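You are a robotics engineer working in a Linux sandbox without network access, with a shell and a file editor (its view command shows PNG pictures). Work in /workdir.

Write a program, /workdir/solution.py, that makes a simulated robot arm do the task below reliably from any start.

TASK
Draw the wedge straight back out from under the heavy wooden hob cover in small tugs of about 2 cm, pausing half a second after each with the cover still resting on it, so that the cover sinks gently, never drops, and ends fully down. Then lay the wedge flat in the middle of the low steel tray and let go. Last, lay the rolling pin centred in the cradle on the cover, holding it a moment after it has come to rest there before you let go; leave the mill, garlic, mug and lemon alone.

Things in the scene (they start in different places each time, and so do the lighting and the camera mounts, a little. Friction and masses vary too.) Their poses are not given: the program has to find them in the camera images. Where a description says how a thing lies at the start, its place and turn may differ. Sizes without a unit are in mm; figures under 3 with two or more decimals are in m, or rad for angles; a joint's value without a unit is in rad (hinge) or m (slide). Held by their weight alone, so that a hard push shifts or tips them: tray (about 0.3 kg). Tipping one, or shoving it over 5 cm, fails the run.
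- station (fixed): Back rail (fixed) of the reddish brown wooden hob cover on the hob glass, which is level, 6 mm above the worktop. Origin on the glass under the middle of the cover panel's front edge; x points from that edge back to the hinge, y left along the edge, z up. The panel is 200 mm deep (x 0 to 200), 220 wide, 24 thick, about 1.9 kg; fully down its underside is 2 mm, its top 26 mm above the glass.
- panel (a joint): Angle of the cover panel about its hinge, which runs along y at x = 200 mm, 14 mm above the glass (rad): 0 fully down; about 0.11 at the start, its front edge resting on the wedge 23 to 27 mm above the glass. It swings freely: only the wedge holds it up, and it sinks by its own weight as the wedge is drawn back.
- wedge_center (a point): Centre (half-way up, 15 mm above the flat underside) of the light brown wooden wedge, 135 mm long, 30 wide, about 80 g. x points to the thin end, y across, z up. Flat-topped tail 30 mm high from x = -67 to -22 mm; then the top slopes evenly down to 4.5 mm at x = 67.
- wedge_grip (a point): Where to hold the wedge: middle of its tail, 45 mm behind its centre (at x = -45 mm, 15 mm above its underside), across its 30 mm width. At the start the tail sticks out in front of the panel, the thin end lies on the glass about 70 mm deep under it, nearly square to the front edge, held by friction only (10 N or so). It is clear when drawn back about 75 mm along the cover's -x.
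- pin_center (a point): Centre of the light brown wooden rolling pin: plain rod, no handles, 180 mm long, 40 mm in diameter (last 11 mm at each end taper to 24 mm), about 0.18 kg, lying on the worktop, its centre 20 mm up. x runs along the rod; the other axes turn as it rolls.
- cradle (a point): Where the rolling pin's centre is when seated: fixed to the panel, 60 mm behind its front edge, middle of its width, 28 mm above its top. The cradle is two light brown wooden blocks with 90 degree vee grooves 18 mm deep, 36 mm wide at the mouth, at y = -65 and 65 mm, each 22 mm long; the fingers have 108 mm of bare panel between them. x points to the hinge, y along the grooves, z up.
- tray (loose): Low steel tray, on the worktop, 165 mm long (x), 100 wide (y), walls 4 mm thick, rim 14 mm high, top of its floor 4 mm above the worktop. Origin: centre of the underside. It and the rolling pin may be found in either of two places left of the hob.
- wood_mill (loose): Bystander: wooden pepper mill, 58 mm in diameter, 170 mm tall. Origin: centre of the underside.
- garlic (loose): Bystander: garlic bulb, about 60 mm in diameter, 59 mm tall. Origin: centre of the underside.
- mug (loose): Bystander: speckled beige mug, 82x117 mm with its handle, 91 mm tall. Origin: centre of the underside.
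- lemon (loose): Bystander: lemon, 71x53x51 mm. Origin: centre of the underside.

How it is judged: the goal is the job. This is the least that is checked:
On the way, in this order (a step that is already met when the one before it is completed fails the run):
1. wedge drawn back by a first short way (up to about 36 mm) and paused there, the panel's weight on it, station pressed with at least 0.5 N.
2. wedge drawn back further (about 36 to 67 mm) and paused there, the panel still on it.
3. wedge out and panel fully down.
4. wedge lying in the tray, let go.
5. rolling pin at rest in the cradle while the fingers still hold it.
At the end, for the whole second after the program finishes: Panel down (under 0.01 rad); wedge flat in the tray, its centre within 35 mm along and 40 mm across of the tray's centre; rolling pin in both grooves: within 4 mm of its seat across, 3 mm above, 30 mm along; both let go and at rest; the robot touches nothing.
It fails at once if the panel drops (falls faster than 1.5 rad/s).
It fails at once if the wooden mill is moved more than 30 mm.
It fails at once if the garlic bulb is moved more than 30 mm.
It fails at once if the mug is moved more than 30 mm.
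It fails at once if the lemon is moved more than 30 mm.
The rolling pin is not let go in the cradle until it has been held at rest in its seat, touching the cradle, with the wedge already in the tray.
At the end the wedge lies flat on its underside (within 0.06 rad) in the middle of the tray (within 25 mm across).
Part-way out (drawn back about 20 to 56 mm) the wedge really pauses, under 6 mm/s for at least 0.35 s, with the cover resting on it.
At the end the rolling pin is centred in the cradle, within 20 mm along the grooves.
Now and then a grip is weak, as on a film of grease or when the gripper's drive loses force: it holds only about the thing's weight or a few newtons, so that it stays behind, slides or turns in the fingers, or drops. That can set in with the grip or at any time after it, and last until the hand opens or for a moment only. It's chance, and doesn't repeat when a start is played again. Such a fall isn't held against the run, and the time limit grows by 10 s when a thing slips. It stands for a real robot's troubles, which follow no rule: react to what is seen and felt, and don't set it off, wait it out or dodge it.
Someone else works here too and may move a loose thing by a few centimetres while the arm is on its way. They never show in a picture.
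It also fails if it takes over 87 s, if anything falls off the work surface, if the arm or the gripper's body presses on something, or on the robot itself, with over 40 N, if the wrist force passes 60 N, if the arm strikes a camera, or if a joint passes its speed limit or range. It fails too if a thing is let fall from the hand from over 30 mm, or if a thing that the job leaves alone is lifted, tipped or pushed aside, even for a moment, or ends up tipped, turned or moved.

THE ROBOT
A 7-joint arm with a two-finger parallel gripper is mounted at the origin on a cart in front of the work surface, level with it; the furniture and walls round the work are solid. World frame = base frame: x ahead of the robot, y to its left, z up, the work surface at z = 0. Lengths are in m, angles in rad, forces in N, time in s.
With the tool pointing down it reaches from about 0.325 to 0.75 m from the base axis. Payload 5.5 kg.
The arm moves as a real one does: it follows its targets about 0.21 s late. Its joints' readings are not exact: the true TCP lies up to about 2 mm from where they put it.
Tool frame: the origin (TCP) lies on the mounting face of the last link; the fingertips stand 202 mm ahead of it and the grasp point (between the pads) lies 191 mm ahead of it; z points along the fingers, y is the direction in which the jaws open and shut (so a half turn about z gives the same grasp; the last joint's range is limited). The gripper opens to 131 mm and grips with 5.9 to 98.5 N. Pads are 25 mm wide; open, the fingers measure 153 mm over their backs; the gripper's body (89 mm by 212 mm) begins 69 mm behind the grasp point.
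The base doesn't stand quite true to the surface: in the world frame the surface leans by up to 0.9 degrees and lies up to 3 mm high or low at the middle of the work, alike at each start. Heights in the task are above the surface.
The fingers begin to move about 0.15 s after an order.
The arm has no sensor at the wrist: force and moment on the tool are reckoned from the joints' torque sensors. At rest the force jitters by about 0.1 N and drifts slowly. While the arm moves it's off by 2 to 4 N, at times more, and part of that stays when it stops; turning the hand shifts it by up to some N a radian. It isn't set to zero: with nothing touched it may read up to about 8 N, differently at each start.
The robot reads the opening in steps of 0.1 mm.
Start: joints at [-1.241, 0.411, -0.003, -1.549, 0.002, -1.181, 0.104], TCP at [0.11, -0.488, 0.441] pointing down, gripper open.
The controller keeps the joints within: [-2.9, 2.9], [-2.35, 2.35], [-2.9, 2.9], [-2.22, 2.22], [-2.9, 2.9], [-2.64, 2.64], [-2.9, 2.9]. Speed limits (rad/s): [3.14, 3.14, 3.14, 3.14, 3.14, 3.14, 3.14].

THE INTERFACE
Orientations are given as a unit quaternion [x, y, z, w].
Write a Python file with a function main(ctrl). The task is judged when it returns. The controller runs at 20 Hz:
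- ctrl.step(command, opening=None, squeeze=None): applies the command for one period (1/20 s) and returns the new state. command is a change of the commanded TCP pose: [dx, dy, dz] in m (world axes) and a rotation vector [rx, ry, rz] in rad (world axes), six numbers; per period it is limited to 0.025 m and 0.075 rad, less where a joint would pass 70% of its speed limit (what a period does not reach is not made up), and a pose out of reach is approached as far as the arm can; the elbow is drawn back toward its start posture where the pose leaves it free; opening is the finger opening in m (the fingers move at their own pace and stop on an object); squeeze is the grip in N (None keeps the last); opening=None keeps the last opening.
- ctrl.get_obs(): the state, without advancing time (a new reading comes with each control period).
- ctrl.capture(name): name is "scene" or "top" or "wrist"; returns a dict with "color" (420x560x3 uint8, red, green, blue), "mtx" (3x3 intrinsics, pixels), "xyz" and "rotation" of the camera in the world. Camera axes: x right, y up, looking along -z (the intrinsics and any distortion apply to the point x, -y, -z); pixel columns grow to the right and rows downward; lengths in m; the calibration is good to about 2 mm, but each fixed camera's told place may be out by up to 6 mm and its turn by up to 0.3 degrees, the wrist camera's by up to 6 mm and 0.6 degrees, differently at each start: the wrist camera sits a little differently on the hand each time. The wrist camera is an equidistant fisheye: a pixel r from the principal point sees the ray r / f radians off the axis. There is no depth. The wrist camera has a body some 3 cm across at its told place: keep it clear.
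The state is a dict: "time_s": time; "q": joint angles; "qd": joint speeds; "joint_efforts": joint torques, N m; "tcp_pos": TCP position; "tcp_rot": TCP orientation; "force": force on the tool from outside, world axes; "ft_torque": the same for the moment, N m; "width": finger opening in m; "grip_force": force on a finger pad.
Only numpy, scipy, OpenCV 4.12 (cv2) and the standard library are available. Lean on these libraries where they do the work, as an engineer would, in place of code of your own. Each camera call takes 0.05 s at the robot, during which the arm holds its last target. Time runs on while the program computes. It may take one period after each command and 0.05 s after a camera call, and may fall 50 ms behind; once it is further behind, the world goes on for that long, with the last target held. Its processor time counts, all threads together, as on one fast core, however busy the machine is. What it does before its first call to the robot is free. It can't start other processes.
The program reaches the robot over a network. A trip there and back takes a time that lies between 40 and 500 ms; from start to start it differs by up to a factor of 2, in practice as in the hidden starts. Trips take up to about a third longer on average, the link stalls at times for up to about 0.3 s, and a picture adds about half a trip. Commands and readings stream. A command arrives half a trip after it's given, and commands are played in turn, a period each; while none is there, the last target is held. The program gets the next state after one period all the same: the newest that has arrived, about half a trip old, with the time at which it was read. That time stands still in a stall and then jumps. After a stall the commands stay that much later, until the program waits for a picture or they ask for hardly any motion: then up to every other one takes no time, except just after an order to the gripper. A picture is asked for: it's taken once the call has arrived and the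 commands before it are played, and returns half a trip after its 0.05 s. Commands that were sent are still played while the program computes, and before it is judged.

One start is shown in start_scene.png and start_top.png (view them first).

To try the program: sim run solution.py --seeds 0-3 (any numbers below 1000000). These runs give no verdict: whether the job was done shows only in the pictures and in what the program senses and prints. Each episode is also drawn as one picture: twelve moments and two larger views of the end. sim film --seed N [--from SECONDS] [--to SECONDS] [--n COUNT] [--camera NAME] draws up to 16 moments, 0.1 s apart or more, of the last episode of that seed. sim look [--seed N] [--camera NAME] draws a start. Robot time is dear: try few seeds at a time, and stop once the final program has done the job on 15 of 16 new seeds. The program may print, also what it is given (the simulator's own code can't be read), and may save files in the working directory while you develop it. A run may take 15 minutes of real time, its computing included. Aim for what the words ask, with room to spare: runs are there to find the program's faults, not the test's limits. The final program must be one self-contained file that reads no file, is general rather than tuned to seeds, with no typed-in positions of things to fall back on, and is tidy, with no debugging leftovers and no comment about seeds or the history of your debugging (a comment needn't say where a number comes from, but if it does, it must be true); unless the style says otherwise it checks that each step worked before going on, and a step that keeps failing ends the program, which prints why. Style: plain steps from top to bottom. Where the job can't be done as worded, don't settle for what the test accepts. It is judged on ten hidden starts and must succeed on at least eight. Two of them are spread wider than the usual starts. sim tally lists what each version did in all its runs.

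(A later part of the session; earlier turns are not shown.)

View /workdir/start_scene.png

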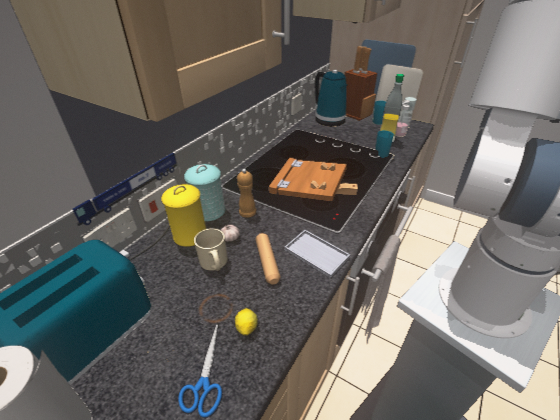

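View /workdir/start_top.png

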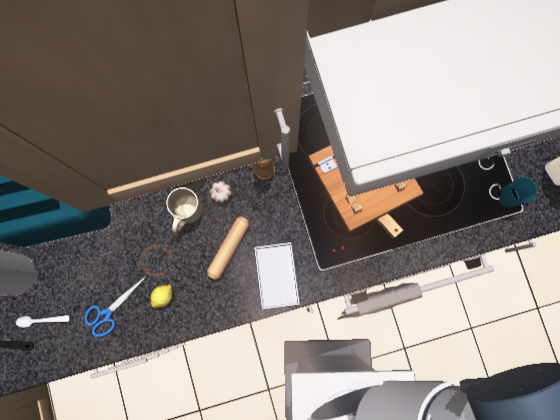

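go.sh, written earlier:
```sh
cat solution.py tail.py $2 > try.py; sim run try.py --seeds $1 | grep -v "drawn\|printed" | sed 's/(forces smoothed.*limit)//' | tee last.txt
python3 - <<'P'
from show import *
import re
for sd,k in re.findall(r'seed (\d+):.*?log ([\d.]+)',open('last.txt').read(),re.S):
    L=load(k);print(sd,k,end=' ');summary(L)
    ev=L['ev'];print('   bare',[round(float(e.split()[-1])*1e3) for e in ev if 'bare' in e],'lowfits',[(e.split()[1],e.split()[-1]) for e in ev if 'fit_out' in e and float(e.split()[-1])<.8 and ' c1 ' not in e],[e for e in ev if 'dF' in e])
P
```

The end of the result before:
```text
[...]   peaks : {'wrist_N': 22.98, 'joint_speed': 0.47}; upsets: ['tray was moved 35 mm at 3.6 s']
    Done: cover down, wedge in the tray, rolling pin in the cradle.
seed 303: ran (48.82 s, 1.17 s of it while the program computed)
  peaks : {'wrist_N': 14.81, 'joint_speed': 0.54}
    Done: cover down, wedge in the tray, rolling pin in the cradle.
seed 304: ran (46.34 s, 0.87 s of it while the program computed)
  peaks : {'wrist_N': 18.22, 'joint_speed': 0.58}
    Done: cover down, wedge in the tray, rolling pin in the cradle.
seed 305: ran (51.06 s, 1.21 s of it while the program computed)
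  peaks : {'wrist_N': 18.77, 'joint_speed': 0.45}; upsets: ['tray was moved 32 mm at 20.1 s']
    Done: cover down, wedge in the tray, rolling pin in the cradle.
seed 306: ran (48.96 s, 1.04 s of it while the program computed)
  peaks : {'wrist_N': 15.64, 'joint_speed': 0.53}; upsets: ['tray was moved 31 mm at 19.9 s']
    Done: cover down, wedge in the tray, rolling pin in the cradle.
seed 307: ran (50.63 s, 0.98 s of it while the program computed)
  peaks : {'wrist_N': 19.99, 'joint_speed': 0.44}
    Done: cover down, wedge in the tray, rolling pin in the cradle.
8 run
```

```bash
cd /workdir; cp $(sim film --seed 301 --from 17 --to 62 --n 16 --camera wrist | cut -d' ' -f2) m.png
```

View /workdir/m.png

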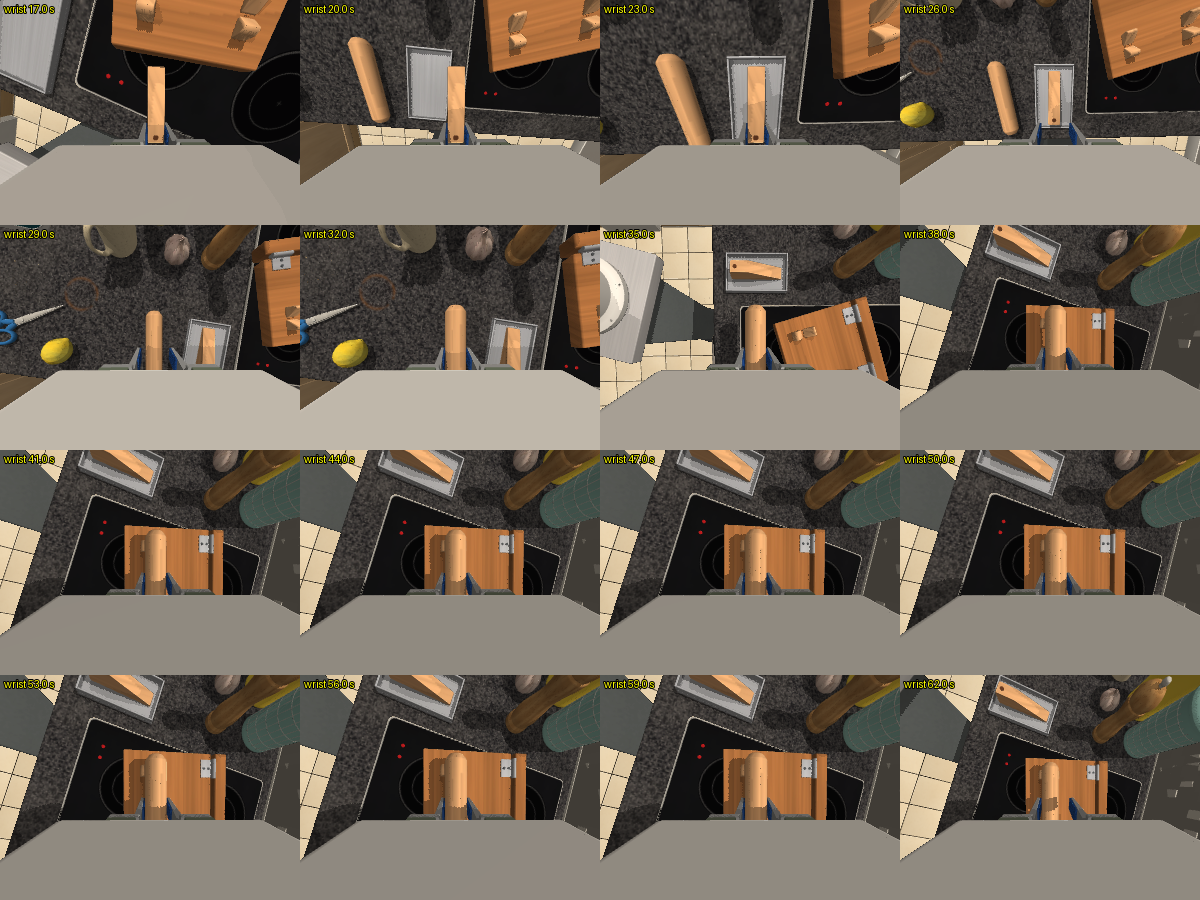

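```bash
cd /workdir && cat solution.py; cat go.sh; cat tr.py
```

```bash
cd /workdir && bash go.sh 301 2>&1 | tail -30
```

```text
"""Draw the wedge from under the hob cover, lay it in the tray, seat the rolling pin in the cradle.

The fixed cameras find the things roughly. The wrist camera, calibrated on the finger pads,
measures each one by fitting its outline. Things are set down by feel. main(), at the bottom,
lists the steps. Poses are 4x4 matrices; units are m, rad, N and s.
"""
from copy import copy
from itertools import product

import cv2
import numpy as np
from numpy.linalg import inv, norm
from scipy.ndimage import gaussian_filter1d
from scipy.optimize import least_squares
from scipy.spatial.transform import Rotation

cv2.setNumThreads(1)


class Failed(Exception):
    """A step cannot be done; the text says why."""


# ---------------------------------------------------------------- geometry

def pose(x=0.0, y=0.0, z=0.0, yaw=0.0, pitch=0.0, roll=0.0):
    matrix = np.eye(4)
    matrix[:3, :3] = Rotation.from_euler("ZYX", [yaw, pitch, roll]).as_matrix()
    matrix[:3, 3] = x, y, z
    return matrix


def apply(frame, points):
    return np.asarray(points, float) @ frame[:3, :3].T + frame[:3, 3]


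def relative(frame, other):
    return inv(frame) @ other


def yaw_of(frame):
    return np.arctan2(frame[1, 0], frame[0, 0])


def bearing_of(frame):
    return np.arctan2(frame[1, 3], frame[0, 3])


def turn_between(a, b):
    """Rotation vector, in world axes, that takes pose a to pose b."""
    return Rotation.from_matrix(b[:3, :3] @ a[:3, :3].T).as_rotvec()


def between(a, b, share):
    frame = a + share * (b - a)
    frame[:3, :3] = Rotation.from_rotvec(share * turn_between(a, b)).as_matrix() @ a[:3, :3]
    return frame


def distance(a, b):
    return norm(a[:3, 3] - b[:3, 3])


def at_height(frame, z):
    return pose(z=z - frame[2, 3]) @ frame


def facing_like(other, frame):
    """The frame, given a half turn if its x points against the other's."""
    return frame if frame[:3, 0] @ other[:3, 0] >= 0 else frame @ pose(yaw=np.pi)


def box(xs, ys, zs):
    return np.array(list(product(xs, ys, zs)), float)


def grid(xs, ys, z):
    """Points of a level plane: one row for each y, one column for each x."""
    return np.stack(np.meshgrid(xs, ys, [z]), -1)[:, :, 0]


# Convex shapes of the things, as corner points in their own frames.
WEDGE = np.vstack([box((-0.0675, -0.022), (-0.015, 0.015), (-0.015, 0.015)),
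                   box((0.0675,), (-0.015, 0.015), (-0.015, -0.0105))])
TRAY = box((-0.0825, 0.0825), (-0.050, 0.050), (0, 0.014))
PIN = np.array([(x, radius * np.cos(a), radius * np.sin(a))
                for x, radius in ((-0.090, 0.012), (-0.079, 0.020), (0.079, 0.020), (0.090, 0.012))
                for a in np.linspace(0, 2 * np.pi, 32, endpoint=False)])

GLASS_HEIGHT = 0.006
WEDGE_GRIP = pose(-0.046, 0, 0.004)      # on the wedge; a little high, so the fingertips clear the glass
IN_TRAY = pose(z=0.019)                  # the wedge's place in the tray frame
SEAT = pose(0.060, 0, 0.054, np.pi / 2)  # the pin's place in the station frame


def rolled_wedge(side):
    """The wedge's shape when it lies on its underside (0) or on one of its sides (1, -1)."""
    return apply(pose(roll=side * np.pi / 2), WEDGE)


def wedge_depth(station, wedge):
    """How far the thin end reaches in under the panel's front edge."""
    return apply(relative(station, wedge), WEDGE)[:, 0].max()


def panel_shape(depth):
    """The panel in the station frame, resting on a wedge that is this deep under it."""
    angle = (0.0025 + depth * 0.0255 / 0.0895) / 0.200 if depth > 0 else 0.0
    return apply(pose(0.200, 0, 0.014, pitch=angle), box((-0.200, 0), (-0.110, 0.110), (-0.012, 0.012)))


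def on_cover(station, frame):
    x, y, _ = relative(station, frame)[:3, 3]
    return 0 < x < 0.200 and abs(y) < 0.110


# ---------------------------------------------------------------- vision

# Light for each pixel value: a gamma curve whose highlights roll off.
LIGHT_LEVELS = np.where(np.arange(256) < 215, (np.arange(256) / 255) ** 2.2,
                        np.interp(np.arange(256), (215, 230, 240, 247, 251, 255),
                                  (0.687, 0.85, 1.05, 1.28, 1.5, 2.0))).astype(np.float32)
THRESHOLDS = (1.0, 1.45, 0.72)  # for a colour map in ordinary light, bright light and shade


def find_glow(light):
    """The orange glow that overexposed wood spreads round itself: redness without sharp edges."""
    red, green, blue = cv2.split(cv2.resize(light, None, fx=0.5, fy=0.5, interpolation=cv2.INTER_AREA))
    glaring = ((red > 1.1) & (red - blue > 0.5)).astype(np.float32)
    most = np.minimum(0.8 * cv2.GaussianBlur(glaring, None, 16), 0.26)
    pads = cv2.dilate((blue - green > 0.015).astype(np.uint8), None) > 0  # their blue cancels the glow's red
    glow = np.sqrt(np.where(pads, most, np.clip(red - blue, 0, most)))
    for _ in range(32):
        glow = np.minimum(glow, cv2.erode(glow, None) + 0.016)
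    return cv2.resize(glow, light.shape[1::-1]) ** 2


class View:
    """One picture and its camera pose. In each colour map, values over 1 mean 'this material'."""

    def __init__(self, shot, fisheye=False):
        self.mtx = np.array(shot["mtx"], float)
        self.fisheye = fisheye
        self.camera = pose(*shot["xyz"])
        self.camera[:3, :3] = Rotation.from_quat(shot["rotation"]).as_matrix()
        self.hand = None
        light = LIGHT_LEVELS[shot["color"]]
        glow = find_glow(light)
        self.rgb = 255 * light ** (1 / 2.2)
        self.hidden = np.zeros_like(glow)
        clean = np.maximum(light - glow[..., None] * np.float32((1.1, 0.45, 0.1)), 0)
        red, green, blue = cv2.split(255 * clean ** (1 / 2.2))
        self.wood = (red - blue) / (12 + 0.12 * red + 25 * np.sqrt(glow))
        self.red_wood = self.wood / 2 * (green < 0.75 * red)
        self.steel = np.minimum(red, blue) / 100 * (self.wood < 1)

    def project(self, points):
        p = apply(inv(self.camera), points) * (1, -1, -1)
        if self.fisheye:
            off_axis = np.hypot(p[..., 0], p[..., 1]) + 1e-12
            scale = np.arctan2(off_axis, p[..., 2]) / off_axis
        else:
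            scale = 1 / np.maximum(p[..., 2], 1e-3)
        return p[..., :2] * scale[..., None] * np.diag(self.mtx)[:2] + self.mtx[:2, 2]

    def aim(self, z):
        """The point at height z that the camera looks at."""
        place, axis = self.camera[:3, 3], self.camera[:3, 2]
        return place + axis * (z - place[2]) / axis[2]

    def outline(self, shape, frame):
        """Points along a convex shape's silhouette, in its own frame, and their outward image normals."""
        p = apply(relative(self.camera, frame), shape) * (1, -1, -1)
        corners = shape[cv2.convexHull((p[:, :2] / p[:, 2:]).astype(np.float32), returnPoints=False)[:, 0]]
        points, ahead = [], []
        for a, b in zip(corners, np.roll(corners, -1, 0)):
            count = int(norm(b - a) / 0.002) + 1
            shares = (np.arange(count)[:, None] + 0.5) / count
            points.append(a + shares * (b - a))
            ahead.append(a + (shares + 0.01) * (b - a))
        points = np.vstack(points)
        along = self.project(apply(frame, np.vstack(ahead))) - self.project(apply(frame, points))
        return points, along[:, ::-1] * (1, -1) / norm(along, axis=1, keepdims=True)

    def mask(self, shape, frame):
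        """Image that is 1 where a convex shape appears."""
        pixels = self.project(apply(frame, self.outline(shape, frame)[0]))
        return cv2.fillPoly(np.zeros_like(self.hidden), [np.round(pixels).astype(np.int32)], 1.0)

    def without(self, shape, frame):
        """This view with whatever lies behind a convex shape marked as hidden."""
        view = copy(self)
        view.hidden = np.maximum(self.hidden, self.mask(shape, frame))
        return view

    def pale_wood(self, station):
        """Colour map of wood that leaves out the cover, whose wood is redder."""
        cover = self.mask(box((-0.004, 0.240), (-0.114, 0.114), (0, 0.026)), station) * self.wood > 1
        if cover.sum() < 5000:
            return self.wood
        red, green, _ = cv2.split(self.rgb)
        yellowness = green / (red + 1)
        paleness = 1 + 12 * (yellowness / np.median(yellowness[cover]) - 1.075)
        return np.where(cover, np.clip(paleness, 0, self.wood), self.wood).astype(np.float32)


def best_of(fits):
    """Of several (pose, score) pairs, the one with the highest score."""
    return max(fits, key=lambda fit: fit[1])


def sample(image, pixels, outside=0.0):
    """Values of an image at a two-dimensional array of pixel positions."""
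    return cv2.remap(image, pixels.astype(np.float32), None, cv2.INTER_LINEAR, borderValue=outside)


def find_rectangle(view, colour, size, centre, span, cell):
    """Best match for a level rectangle of a colour within span of centre, at centre's height.

    Returns its pose, x pointing away from the robot, and a score: 1 if the rectangle is filled
    and nothing of that colour borders on it.
    """
    ticks = np.arange(-span - 0.6 * size[0], span + 0.6 * size[0], cell)
    ground = centre + grid(ticks, ticks, 0.0)
    pixels = view.project(ground)
    seen = sample(view.hidden, pixels, 1.0) < 0.5
    plan = np.where(seen, sample(colour, pixels) > 1, 0.5).astype(np.float32)
    border = 0.012
    half = int((np.hypot(*size) / 2 + border) / cell) + 1
    x, y = np.meshgrid(*[np.arange(-half, half + 1) * cell] * 2)
    allowed = (norm(ground - centre, axis=-1) < span).astype(np.uint8)

    def match(yaw):
        gap = np.maximum(abs(x * np.cos(yaw) + y * np.sin(yaw)) - size[0] / 2,
                         abs(y * np.cos(yaw) - x * np.sin(yaw)) - size[1] / 2)
        inner, ring = gap < 0, (gap >= 0) & (gap < border)
        response = cv2.filter2D(plan, -1, (inner / inner.sum() - ring / ring.sum()).astype(np.float32))
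        _, score, _, (column, row) = cv2.minMaxLoc(response, allowed)
        return score, yaw, row, column

    rough = max(map(match, np.radians(np.arange(0, 180, 10))))[1]
    score, yaw, row, column = max(map(match, rough + np.radians(np.arange(-6, 7, 2))))
    place = ground[row, column]
    if np.cos(yaw - np.arctan2(place[1], place[0]) / 2) < 0:
        yaw -= np.pi
    return pose(*place, yaw), score


def find_edges(view, colour, pixels, normals, reach):
    """Look along each normal, within reach pixels, for the place where a colour ends.

    Returns the places, whether each is a clear edge, and whether each is in sight at all.
    """
    offsets = np.arange(-reach - 3, reach + 3.1, 0.5)
    lines = pixels[:, None] + offsets[:, None] * normals[:, None]
    values = sample(colour, lines)
    fall = -gaussian_filter1d(np.clip(values, 0.3, 1.8), 2, axis=1, order=1)
    best = 6 + np.argmax((fall * (1 - 0.3 * abs(offsets) / reach))[:, 6:-6], axis=1)
    rows, window = np.arange(len(pixels))[:, None], best[:, None] + np.arange(-4, 5)
    weights = np.maximum(-np.gradient(values, axis=1)[rows, window], 1e-6) ** 2
    shift = np.average(offsets[window], axis=1, weights=weights)
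    in_sight = sample(view.hidden, lines, 1.0)[rows, window].max(axis=1) < 0.1
    return pixels + shift[:, None] * normals, in_sight & (fall[rows[:, 0], best] > 0.06), in_sight


def fit_outline(view, colour, shapes, guess, spread, reaches=(16, 6, 3)):
    """Refine a pose so that the shapes' silhouettes lie on the edges of a colour.

    spread names the free arguments of pose(), with how far off the guess may be in each.
    Returns the pose and the share of the visible outline that agrees with the picture.
    """
    sigma = np.array(list(spread.values()))
    change = np.zeros(len(sigma))

    def changed(values):
        return guess @ pose(**dict(zip(spread, values * sigma)))

    def misfit(values):
        error = ((view.project(apply(changed(values), points)) - edges) * normals).sum(axis=1)
        return np.r_[error[clear], 0.7 * values]

    for reach in reaches:
        frame = changed(change)
        points, normals = map(np.vstack, zip(*(view.outline(shape, frame) for shape in shapes)))
        edges, clear, in_sight = find_edges(view, colour, view.project(apply(frame, points)), normals, reach)
        if clear.sum() < 15:
            return guess, 0.0
        result = least_squares(misfit, change, bounds=(-4, 4), loss="cauchy", f_scale=reach / 4,
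                               ftol=1e-4, max_nfev=20)
        change = result.x
    return changed(change), (abs(result.fun[:-len(sigma)]) < 1.5).sum() / in_sight.sum()


def find_tail(views, station):
    """Score and rough pose for a wedge that sticks out from under the station's front edge."""
    across = np.arange(-0.14, 0.14, 0.002)
    strip = apply(station, grid(np.arange(-0.05, -0.015, 0.003), across, 0.028))
    profile = np.mean([sample(view.wood, view.project(strip)) > 1 for view in views], axis=(0, 2))
    flank = np.full(12, -1 / 24)
    bar = np.r_[flank, np.zeros(3), np.full(15, 1 / 15), np.zeros(3), flank]
    response = np.convolve(profile, bar, "valid")
    return response.max(), station @ pose(0.003, across[response.argmax() + len(bar) // 2], 0.015)


def measure_station(view, guess, depth, spread):
    """Station pose from the panel's front and side edges, with the wedge this deep under it."""
    view = view.without(box((0.165, 0.260), (-0.140, 0.140), (0.0, 0.035)), guess)
    station, agreement = fit_outline(view, view.wood, [panel_shape(depth)], guess, spread)
    return station if agreement > 0.5 else None


def measure_tail(view, station, guess):
    """Pose of the wedge from the part that sticks out in front of the panel."""
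    view = view.without(panel_shape(wedge_depth(station, guess)), station @ pose(-0.003))
    guess = at_height(guess, station[2, 3] + 0.015)
    aside = apply(relative(guess, find_tail([view], station)[1]), (-0.035, 0, 0))[1]
    fits = [fit_outline(view, view.wood, [WEDGE], guess @ pose(y=y), dict(x=0.02, y=0.02, yaw=0.2), (22, 12, 3))
            for y in (0, aside)]
    wedge, agreement = best_of(fits)
    return wedge if agreement > 0.6 else None


def measure_loose(view, colour, shape, guess, height_spread):
    """Pose of a thing that lies within 8 cm of the guess, and how well its outline agrees."""
    middle = apply(guess, (0, 0, shape[:, 2].mean()))
    found, score = find_rectangle(view, colour, np.ptp(shape, axis=0)[:2], middle, 0.08, 0.0035)
    spread = dict(x=0.015, y=0.01, z=height_spread, yaw=0.05)
    fits = [fit_outline(view, colour, [shape], guess, spread, (10, 5, 3))]
    found = at_height(facing_like(guess, found), guess[2, 3])
    for x in (0, -0.02, -0.04, 0.02):  # with one end hidden, the match says little about the place lengthwise
        if score > 0.2 and fits[-1][1] < 0.95:
            fits.append(fit_outline(view, colour, [shape], found @ pose(x), spread, (24, 12, 6, 3)))
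    return best_of(fits)


def measure_tray(view, guess, wedge):
    """Pose of the tray, which may be partly behind the wedge, or None if it is not seen."""
    view, fits = view.without(WEDGE * 1.1, wedge), []
< truncated lines 339-690 >
...t, station, wedge, tray):
    """Grip the wedge where it sticks out from under the cover. Returns the wedge's pose."""
    for _ in range(TRIES):
        grip = wedge @ WEDGE_GRIP
        lean = lean_for(grip @ pose(-wedge_depth(station, wedge) - 0.02), tray @ IN_TRAY @ WEDGE_GRIP)
        robot.move(grip @ pose(-0.008, 0, 0.034) @ lean)
        robot.settle()
        seen = measure_tail(robot.look(), station, wedge)
        if seen is None:
            continue
        wedge = seen
        if distance(wedge @ WEDGE_GRIP, grip) < 0.008 and close_on(robot, wedge @ WEDGE_GRIP @ lean, WEDGE, LIGHT):
            return wedge
    raise Failed("the wedge's tail cannot be gripped")


def draw_wedge(robot, station, wedge, tray):
    """Draw the wedge out in tugs with pauses. Returns its pose."""
    def tail_gap():
        """How far the tail's end seems to lie ahead of where it was gripped."""
        view = robot.look()
        return bare_length(view, view.hand @ held, np.arange(-0.0675, -0.035, 0.001), 0.015)

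    # The last pause under the cover leaves 9 mm of wedge there; one slow tug then takes it clear.
    depth = wedge_depth(station, wedge)
    stops = [*np.linspace(depth, 0.009, round((depth - 0.009) / 0.021) + 1)[1:], -0.013]
    roll = 0.004 * np.sign(yaw_of(relative(station, wedge)))
    held = None
    for stop in stops:
        for _ in range(TRIES):
            if held is None:
                wedge = grip_wedge_tail(robot, station, wedge, tray)
                held = relative(robot.hand(), wedge)
                first_gap, free = tail_gap(), robot.force()
                robot.step(pose(z=0.001) @ robot.target)
            tug = pose(*station[:3, 0] * min(stop - wedge_depth(station, wedge), 0))
            # The hand's height follows the force, so that it neither grinds the wedge nor lifts it.
            trim = pose(z=np.clip(1e-4 * ((robot.force() - free)[2] - 1), -0.001, 0.001))
            # The wedge can pivot in the light grip. Nodding and rolling the hand a little keeps its
            # deepest corner pressed on the glass, so that the panel leaves it as low as it can.
            nod, speed = (0.004, 0.025) if stop > 0 else (0.025, 0.012)
            robot.move(trim @ tug @ robot.target @ pose(pitch=nod, roll=roll), speed)
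            wedge = tug @ wedge
            robot.pause(0.35)  # the picture makes up the rest of the half second
            gap = tail_gap()
            if robot.holds(WEDGE) and gap < first_gap + 0.0035:
                break
            print("The wedge slipped in the fingers; gripping it again.")
            wedge, held = pose(*station[:3, 0] * gap) @ wedge, None
            robot.set_fingers(OPENING)
        else:
            raise Failed("the wedge keeps slipping and does not come out")
    return wedge


def check_wedge_out(robot, station, wedge):
    """Make sure that the wedge is clear and the cover has come down. Returns the wedge's pose in the hand."""
    for _ in range(TRIES):
        view = robot.look()
        seen, agreement = fit_outline(view, view.wood, [WEDGE], wedge, dict(x=0.005, y=0.003, yaw=0.02), (12, 6, 3))
        down = measure_station(view, station, 0, dict(x=0.002, y=0.002, z=0.0008, yaw=0.005)) is not None
        if agreement > 0.5 and wedge_depth(station, seen) < -0.002 and down:
            return relative(view.hand, seen)
        tug = pose(*station[:3, 0] * -0.005)
        robot.move(tug @ robot.target, 0.008)
        robot.pause(0.35)
        wedge = tug @ wedge
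    raise Failed("the wedge is not clear of the cover, or the cover has not come down")


def is_free(top, wedge):
    """Whether the first picture from above shows room for the wedge and the fingers here."""
    pixels = top.project(apply(wedge, grid(np.arange(-0.075, 0.075, 0.003), np.arange(-0.04, 0.041, 0.003), 0)))
    return np.mean((sample(top.wood, pixels) > 1) | (sample(top.steel, pixels) > 1.3)) < 0.01


def carry_wedge(robot, held, tray, top):
    """Carry the wedge over the tray in short stages, checking after each that it has not sagged.

    If it has, set it down in the nearest free place and return False.
    """
    robot.step(robot.target, squeeze=FIRM)
    start, goal = robot.target, tray @ IN_TRAY @ inv(held)
    rise(robot)
    for share in np.linspace(0, 1, int(distance(start, goal) / 0.09) + 2):
        robot.move(at_height(between(start, goal, share), TRAVEL_HEIGHT), stop=lambda: not robot.holds(WEDGE))
        if not wedge_sits_firm(robot, robot.look(), held):
            print("The wedge slipped on the way; setting it down.")
            places = [within_reach(between(start, goal, s)) for s in np.linspace(0, 1, 50)]
            places = [start, goal] + [place for place in places if is_free(top, place @ held)]
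            place = min(places, key=lambda place: distance(place, robot.target))
            if robot.holds(WEDGE):
                robot.move(at_height(place, TRAVEL_HEIGHT), 0.08)
            set_down(robot, place[2, 3])
            return False
    return True


def wedge_sits_firm(robot, view, held):
    """Whether the thin end still shows where it did when the wedge was gripped."""
    sag = bare_length(view, view.hand @ held, np.arange(0.0675, 0.05, -0.001), -0.0105)
    return robot.holds(WEDGE) and sag < 0.0055


def lower_wedge(robot, held, tray):
    """Lower the wedge into the tray, following the tray if it has been moved, and let go.

    Returns the tray's pose.
    """
    for _ in range(2 * TRIES):
        robot.settle()
        view = robot.look()
        seen = measure_tray(view, tray, view.hand @ held)
        if seen is None:
            scene = View(robot.ctrl.capture("scene"))
            seen = measure_tray(scene, tray, view.hand @ held)
        if seen is None:
            continue
        tray = seen
        above = pose(z=0.020) @ tray @ IN_TRAY @ inv(held)
        if not wedge_sits_firm(robot, view, held):
            print("The wedge slipped over the tray; setting it down.")
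            set_down(robot, above[2, 3] - 0.020)
            return tray
        if distance(robot.target, within_reach(above)) < 0.006:
            break
        robot.move(above, 0.08)
    else:
        raise Failed("the tray cannot be made out under the wedge")
    touched = robot.pushed_up(3.0)
    robot.move(pose(z=-0.014) @ above, 0.03)
    robot.step(robot.target, squeeze=LIGHT)
    robot.touch_down(above[2, 3] - 0.027, touched)
    let_go(robot)
    return tray


def right_wedge(robot, station, wedge, side):
    """Tip a wedge that has fallen on its side back onto its underside, in front of the cover.

    Returns its rough pose afterwards.
    """
    print("The wedge lies on its side; tipping it back.")
    # Only a shallow grip lets the wedge stand on its edge, past its balance, with the gripper's body clear.
    held = pick_up(robot, station, rolled_wedge(side), wedge, WEDGE_GRIP @ pose(z=0.012), pose())
    if held is None:
        return wedge
    place = station @ pose(-0.083, 0, 0.021, -0.2)
    tilted = place @ pose(roll=-0.82 * side) @ inv(held)
    rise(robot)
    robot.move(at_height(place @ inv(held), TRAVEL_HEIGHT + 0.01))
    robot.move(pose(z=0.04) @ tilted)
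    robot.move(pose(z=0.008) @ tilted, 0.05)
    robot.settle()
    robot.touch_down(tilted[2, 3] - 0.008, robot.pushed_up(3.0), ease=0.001)
    robot.set_fingers(OPENING)
    robot.move(robot.target @ pose(z=0.07), 0.08)
    return at_height(place, 0.018)


def lay_wedge_in_tray(robot, scene, top, station, held, tray):
    """Bring the wedge to the tray until it is seen to lie flat in the middle. Returns the tray's pose."""
    wedge = robot.target @ held
    for _ in range(TRIES + 2):
        if held is not None:
            if carry_wedge(robot, held, tray, top):
                tray = lower_wedge(robot, held, tray)
            wedge = robot.target @ held
            wedge = pose(*wedge[:2, 3], (tray @ IN_TRAY)[2, 3], yaw_of(wedge))
        wedge = locate(robot, scene, station, WEDGE, wedge, "wedge")
        view = robot.look()
        wedge, side = measure_roll(view, station, wedge)
        if side:
            wedge, held = right_wedge(robot, station, wedge, side), None
            continue
        seen = measure_tray(view, tray, wedge)
        tray = tray if seen is None else seen
        lying = relative(tray, wedge)
        clear_of_walls = (abs(apply(lying, WEDGE)[:, :2]) < (0.0795, 0.046)).all()
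        if clear_of_walls and abs(lying[1, 3]) < 0.015:
            return tray
        print("The wedge does not lie in the middle of the tray; picking it up again.")
        lean = lean_for(wedge @ WEDGE_GRIP, tray @ IN_TRAY @ WEDGE_GRIP)
        held = pick_up(robot, station, WEDGE, wedge, WEDGE_GRIP, lean)
    raise Failed("the wedge does not come to lie in the middle of the tray")


def pin_grip(pin, tray):
    """Where to hold the pin: at its centre, or higher if a fingertip would land on the tray's rim."""
    fingertips = apply(relative(tray, pin), box((-0.013, 0.013), (-0.039, 0.039), (0,)))
    over_tray = (abs(fingertips[:, :2]) < TRAY.max(axis=0)[:2]).all(axis=1).any()
    return pose(z=0.007 if over_tray else 0.0)


def pin_sits_firm(robot, view, station, held):
    """Whether the pin's outline still shows where it did when the pin was gripped."""
    expected = view.hand @ held
    seen, agreement = fit_outline(view, view.pale_wood(station), [PIN], expected,
                                  dict(x=0.004, y=0.001, z=0.001, yaw=0.005))
    return robot.holds(PIN) and agreement > 0.5 and distance(seen, expected) < 0.008


def hand_at_seat(station, held):
    """The hand's pose with the pin seated.

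    The hand also tilts about the pin toward the robot, away from the cupboard: the more so, the
    less it leans along the pin.
    """
    lean = np.arcsin(held[0, 2])
    return station @ SEAT @ pose(roll=-np.interp(lean, (0.06, 0.26), (0.32, 0.17))) @ inv(held)


def carry_pin(robot, station, held):
    """Carry the pin over the cradle, coming in from the front, clear of the mill and the cupboard.

    If it slips, set it down and return False.
    """
    start = robot.target
    stages = [start, hand_at_seat(station, held)]
    if not on_cover(station, start):
        stages.insert(1, station @ pose(-0.085, 0, 0.020, np.pi / 2) @ inv(held))
    for stage, speed in zip(stages, (0.1, 0.18, 0.13)):
        robot.move(at_height(stage, TRAVEL_HEIGHT + 0.005), speed, lambda: not robot.holds(PIN))
        if not pin_sits_firm(robot, robot.look(), station, held):
            print("The rolling pin slipped on the way; setting it down.")
            set_down(robot, stage[2, 3])
            return False
    return True


def lower_pin(robot, station, held):
    """Lower the pin into the grooves by feel, hold it there, and let go.

    Returns whether it was still held once it had come to rest.
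    """
    robot.settle()
    view = robot.look()
    seen = measure_station(view.without(PIN * 1.1, view.hand @ held), station, 0, dict(x=0.002, y=0.002, yaw=0.005))
    station = station if seen is None else seen
    seat = hand_at_seat(station, held)
    free, touched = robot.force(), robot.pushed_up(3.0)
    robot.move(pose(z=0.011) @ seat, 0.04, robot.pushed_up(6.0))
    robot.step(robot.target, squeeze=LIGHT)
    robot.wait(0.3)
    for attempt in range(TRIES):
        before = robot.hand()
        robot.touch_down(seat[2, 3] - 0.005, touched, ease=0.0)
        rested = robot.holds(PIN) and robot.nestle(free, station[:3, 0], 1.0)
        _, across, up = relative(station @ SEAT, robot.hand() @ held)[:3, 3]
        # A pin that has slid in the fingers stops the hand early: it is down once it sinks no further.
        down = up < 0.0045 or attempt > 0 and distance(before, robot.hand()) < 0.001
        seated = rested and down and abs(across) < 0.005
        if seated or not robot.holds(PIN):
            break
    let_go(robot)
    return seated


def lay_pin_in_cradle(robot, scene, station, pin, tray):
    """Fetch the pin and seat it, until it has been held in its seat and is seen to lie centred there."""
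    pin = locate(robot, scene, station, PIN, pin, "rolling pin")
    for _ in range(TRIES):
        seated = False
        held = pick_up(robot, station, PIN, pin, pin_grip(pin, tray), lean_for(pin))
        if held is not None:
            seated = carry_pin(robot, station, held) and lower_pin(robot, station, held)
            pin = robot.target @ held
            height = (station @ SEAT)[2, 3] if on_cover(station, pin) else 0.022
            pin = pose(*pin[:2, 3], height, yaw_of(pin))
        pin = locate(robot, scene, station, PIN, pin, "rolling pin")
        along, across, _ = relative(station @ SEAT, pin)[:3, 3]
        if seated and abs(along) < 0.012 and abs(across) < 0.006:
            return
        print("The rolling pin has not been laid in its seat; picking it up again.")
    raise Failed("the rolling pin does not come to lie centred in the cradle")


def main(ctrl):
    robot = Robot(ctrl)
    try:
        # 1. Find the things.
        scene, top = View(ctrl.capture("scene")), View(ctrl.capture("top"))
        station, wedge = find_station(scene, top)
        tray = find_on_worktop(top, top.steel, TRAY, "tray")
        pin = find_on_worktop(top, top.wood, PIN, "rolling pin")
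        robot.calibrate_wrist_camera()
        station, wedge = measure_cover(robot, station, wedge)

        # 2. Draw the wedge out so that the cover sinks.
        wedge = draw_wedge(robot, station, wedge, tray)
        held = check_wedge_out(robot, station, wedge)

        # 3. Lay the wedge in the tray.
        tray = lay_wedge_in_tray(robot, scene, top, station, held, tray)

        # 4. Lay the rolling pin in the cradle.
        lay_pin_in_cradle(robot, scene, station, pin, tray)
        print("Done: cover down, wedge in the tray, rolling pin in the cradle.")
    except Failed as failure:
        print(f"Stopped: {failure}.")
cat solution.py tail.py $2 > try.py; sim run try.py --seeds $1 | grep -v "drawn\|printed" | sed 's/(forces smoothed.*limit)//' | tee last.txt
python3 - <<'P'
from show import *
import re
for sd,k in re.findall(r'seed (\d+):.*?log ([\d.]+)',open('last.txt').read(),re.S):
    L=load(k);print(sd,k,end=' ');summary(L)
    ev=L['ev'];print('   bare',[round(float(e.split()[-1])*1e3) for e in ev if 'bare' in e],'lowfits',[(e.split()[1],e.split()[-1]) for e in ev if 'fit_out' in e and float(e.split()[-1])<.8 and ' c1 ' not in e],[e for e in ev if 'dF' in e])
P
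from show import *
L=load(sys.argv[1]);k=int(sys.argv[2]);rg=[tuple(map(float,a.split('-'))) for a in sys.argv[3:]]
cz=0
for i,(c,kw,o) in enumerate(L['steps']):
    cz+=c[2]
    if i%k==0 and any(a<=o['time_s']<=b for a,b in rg):
        g=o['tcp_pos']+R.from_quat(o['tcp_rot']).apply([0,0,.191])
        print(f"{o['time_s']:.2f}",(g*1e3).round(1),'cmd',(c[:3]*1e3).round(1),'F',o['force'].round(1),'M',o['ft_torque'].round(2),round(o['width']*1e3,1),round(o['grip_force'],1),round(abs(o['qd']).max(),3),kw or '')
```

```text
seed 301: ran (46.43 s, 0.99 s of it while the program computed)
  peaks : {'wrist_N': 29.5, 'joint_speed': 0.46}; upsets: ['tray was moved 23 mm at 4.6 s']
    44.9 Done: cover down, wedge in the tray, rolling pin in the cradle.
    log 21954.342
1 run
301 21954.342 clear 0.074 at 6.0417 qmin [-1.24  0.23 -0.28 -2.12 -0.09 -1.18 -2.3 ] qmax [ 1.04  0.84  0.4  -1.31  0.21 -0.18  0.32]
   bare [0, 0, 0, 0, 0, 0, 0, 1, 1, 1, 1] lowfits [('c4', '0.760'), ('c4', '0.760'), ('c15', '0.354'), ('c18', '0.682'), ('c18', '0.646'), ('c24', '0.748'), ('c25', '0.615')] []
```

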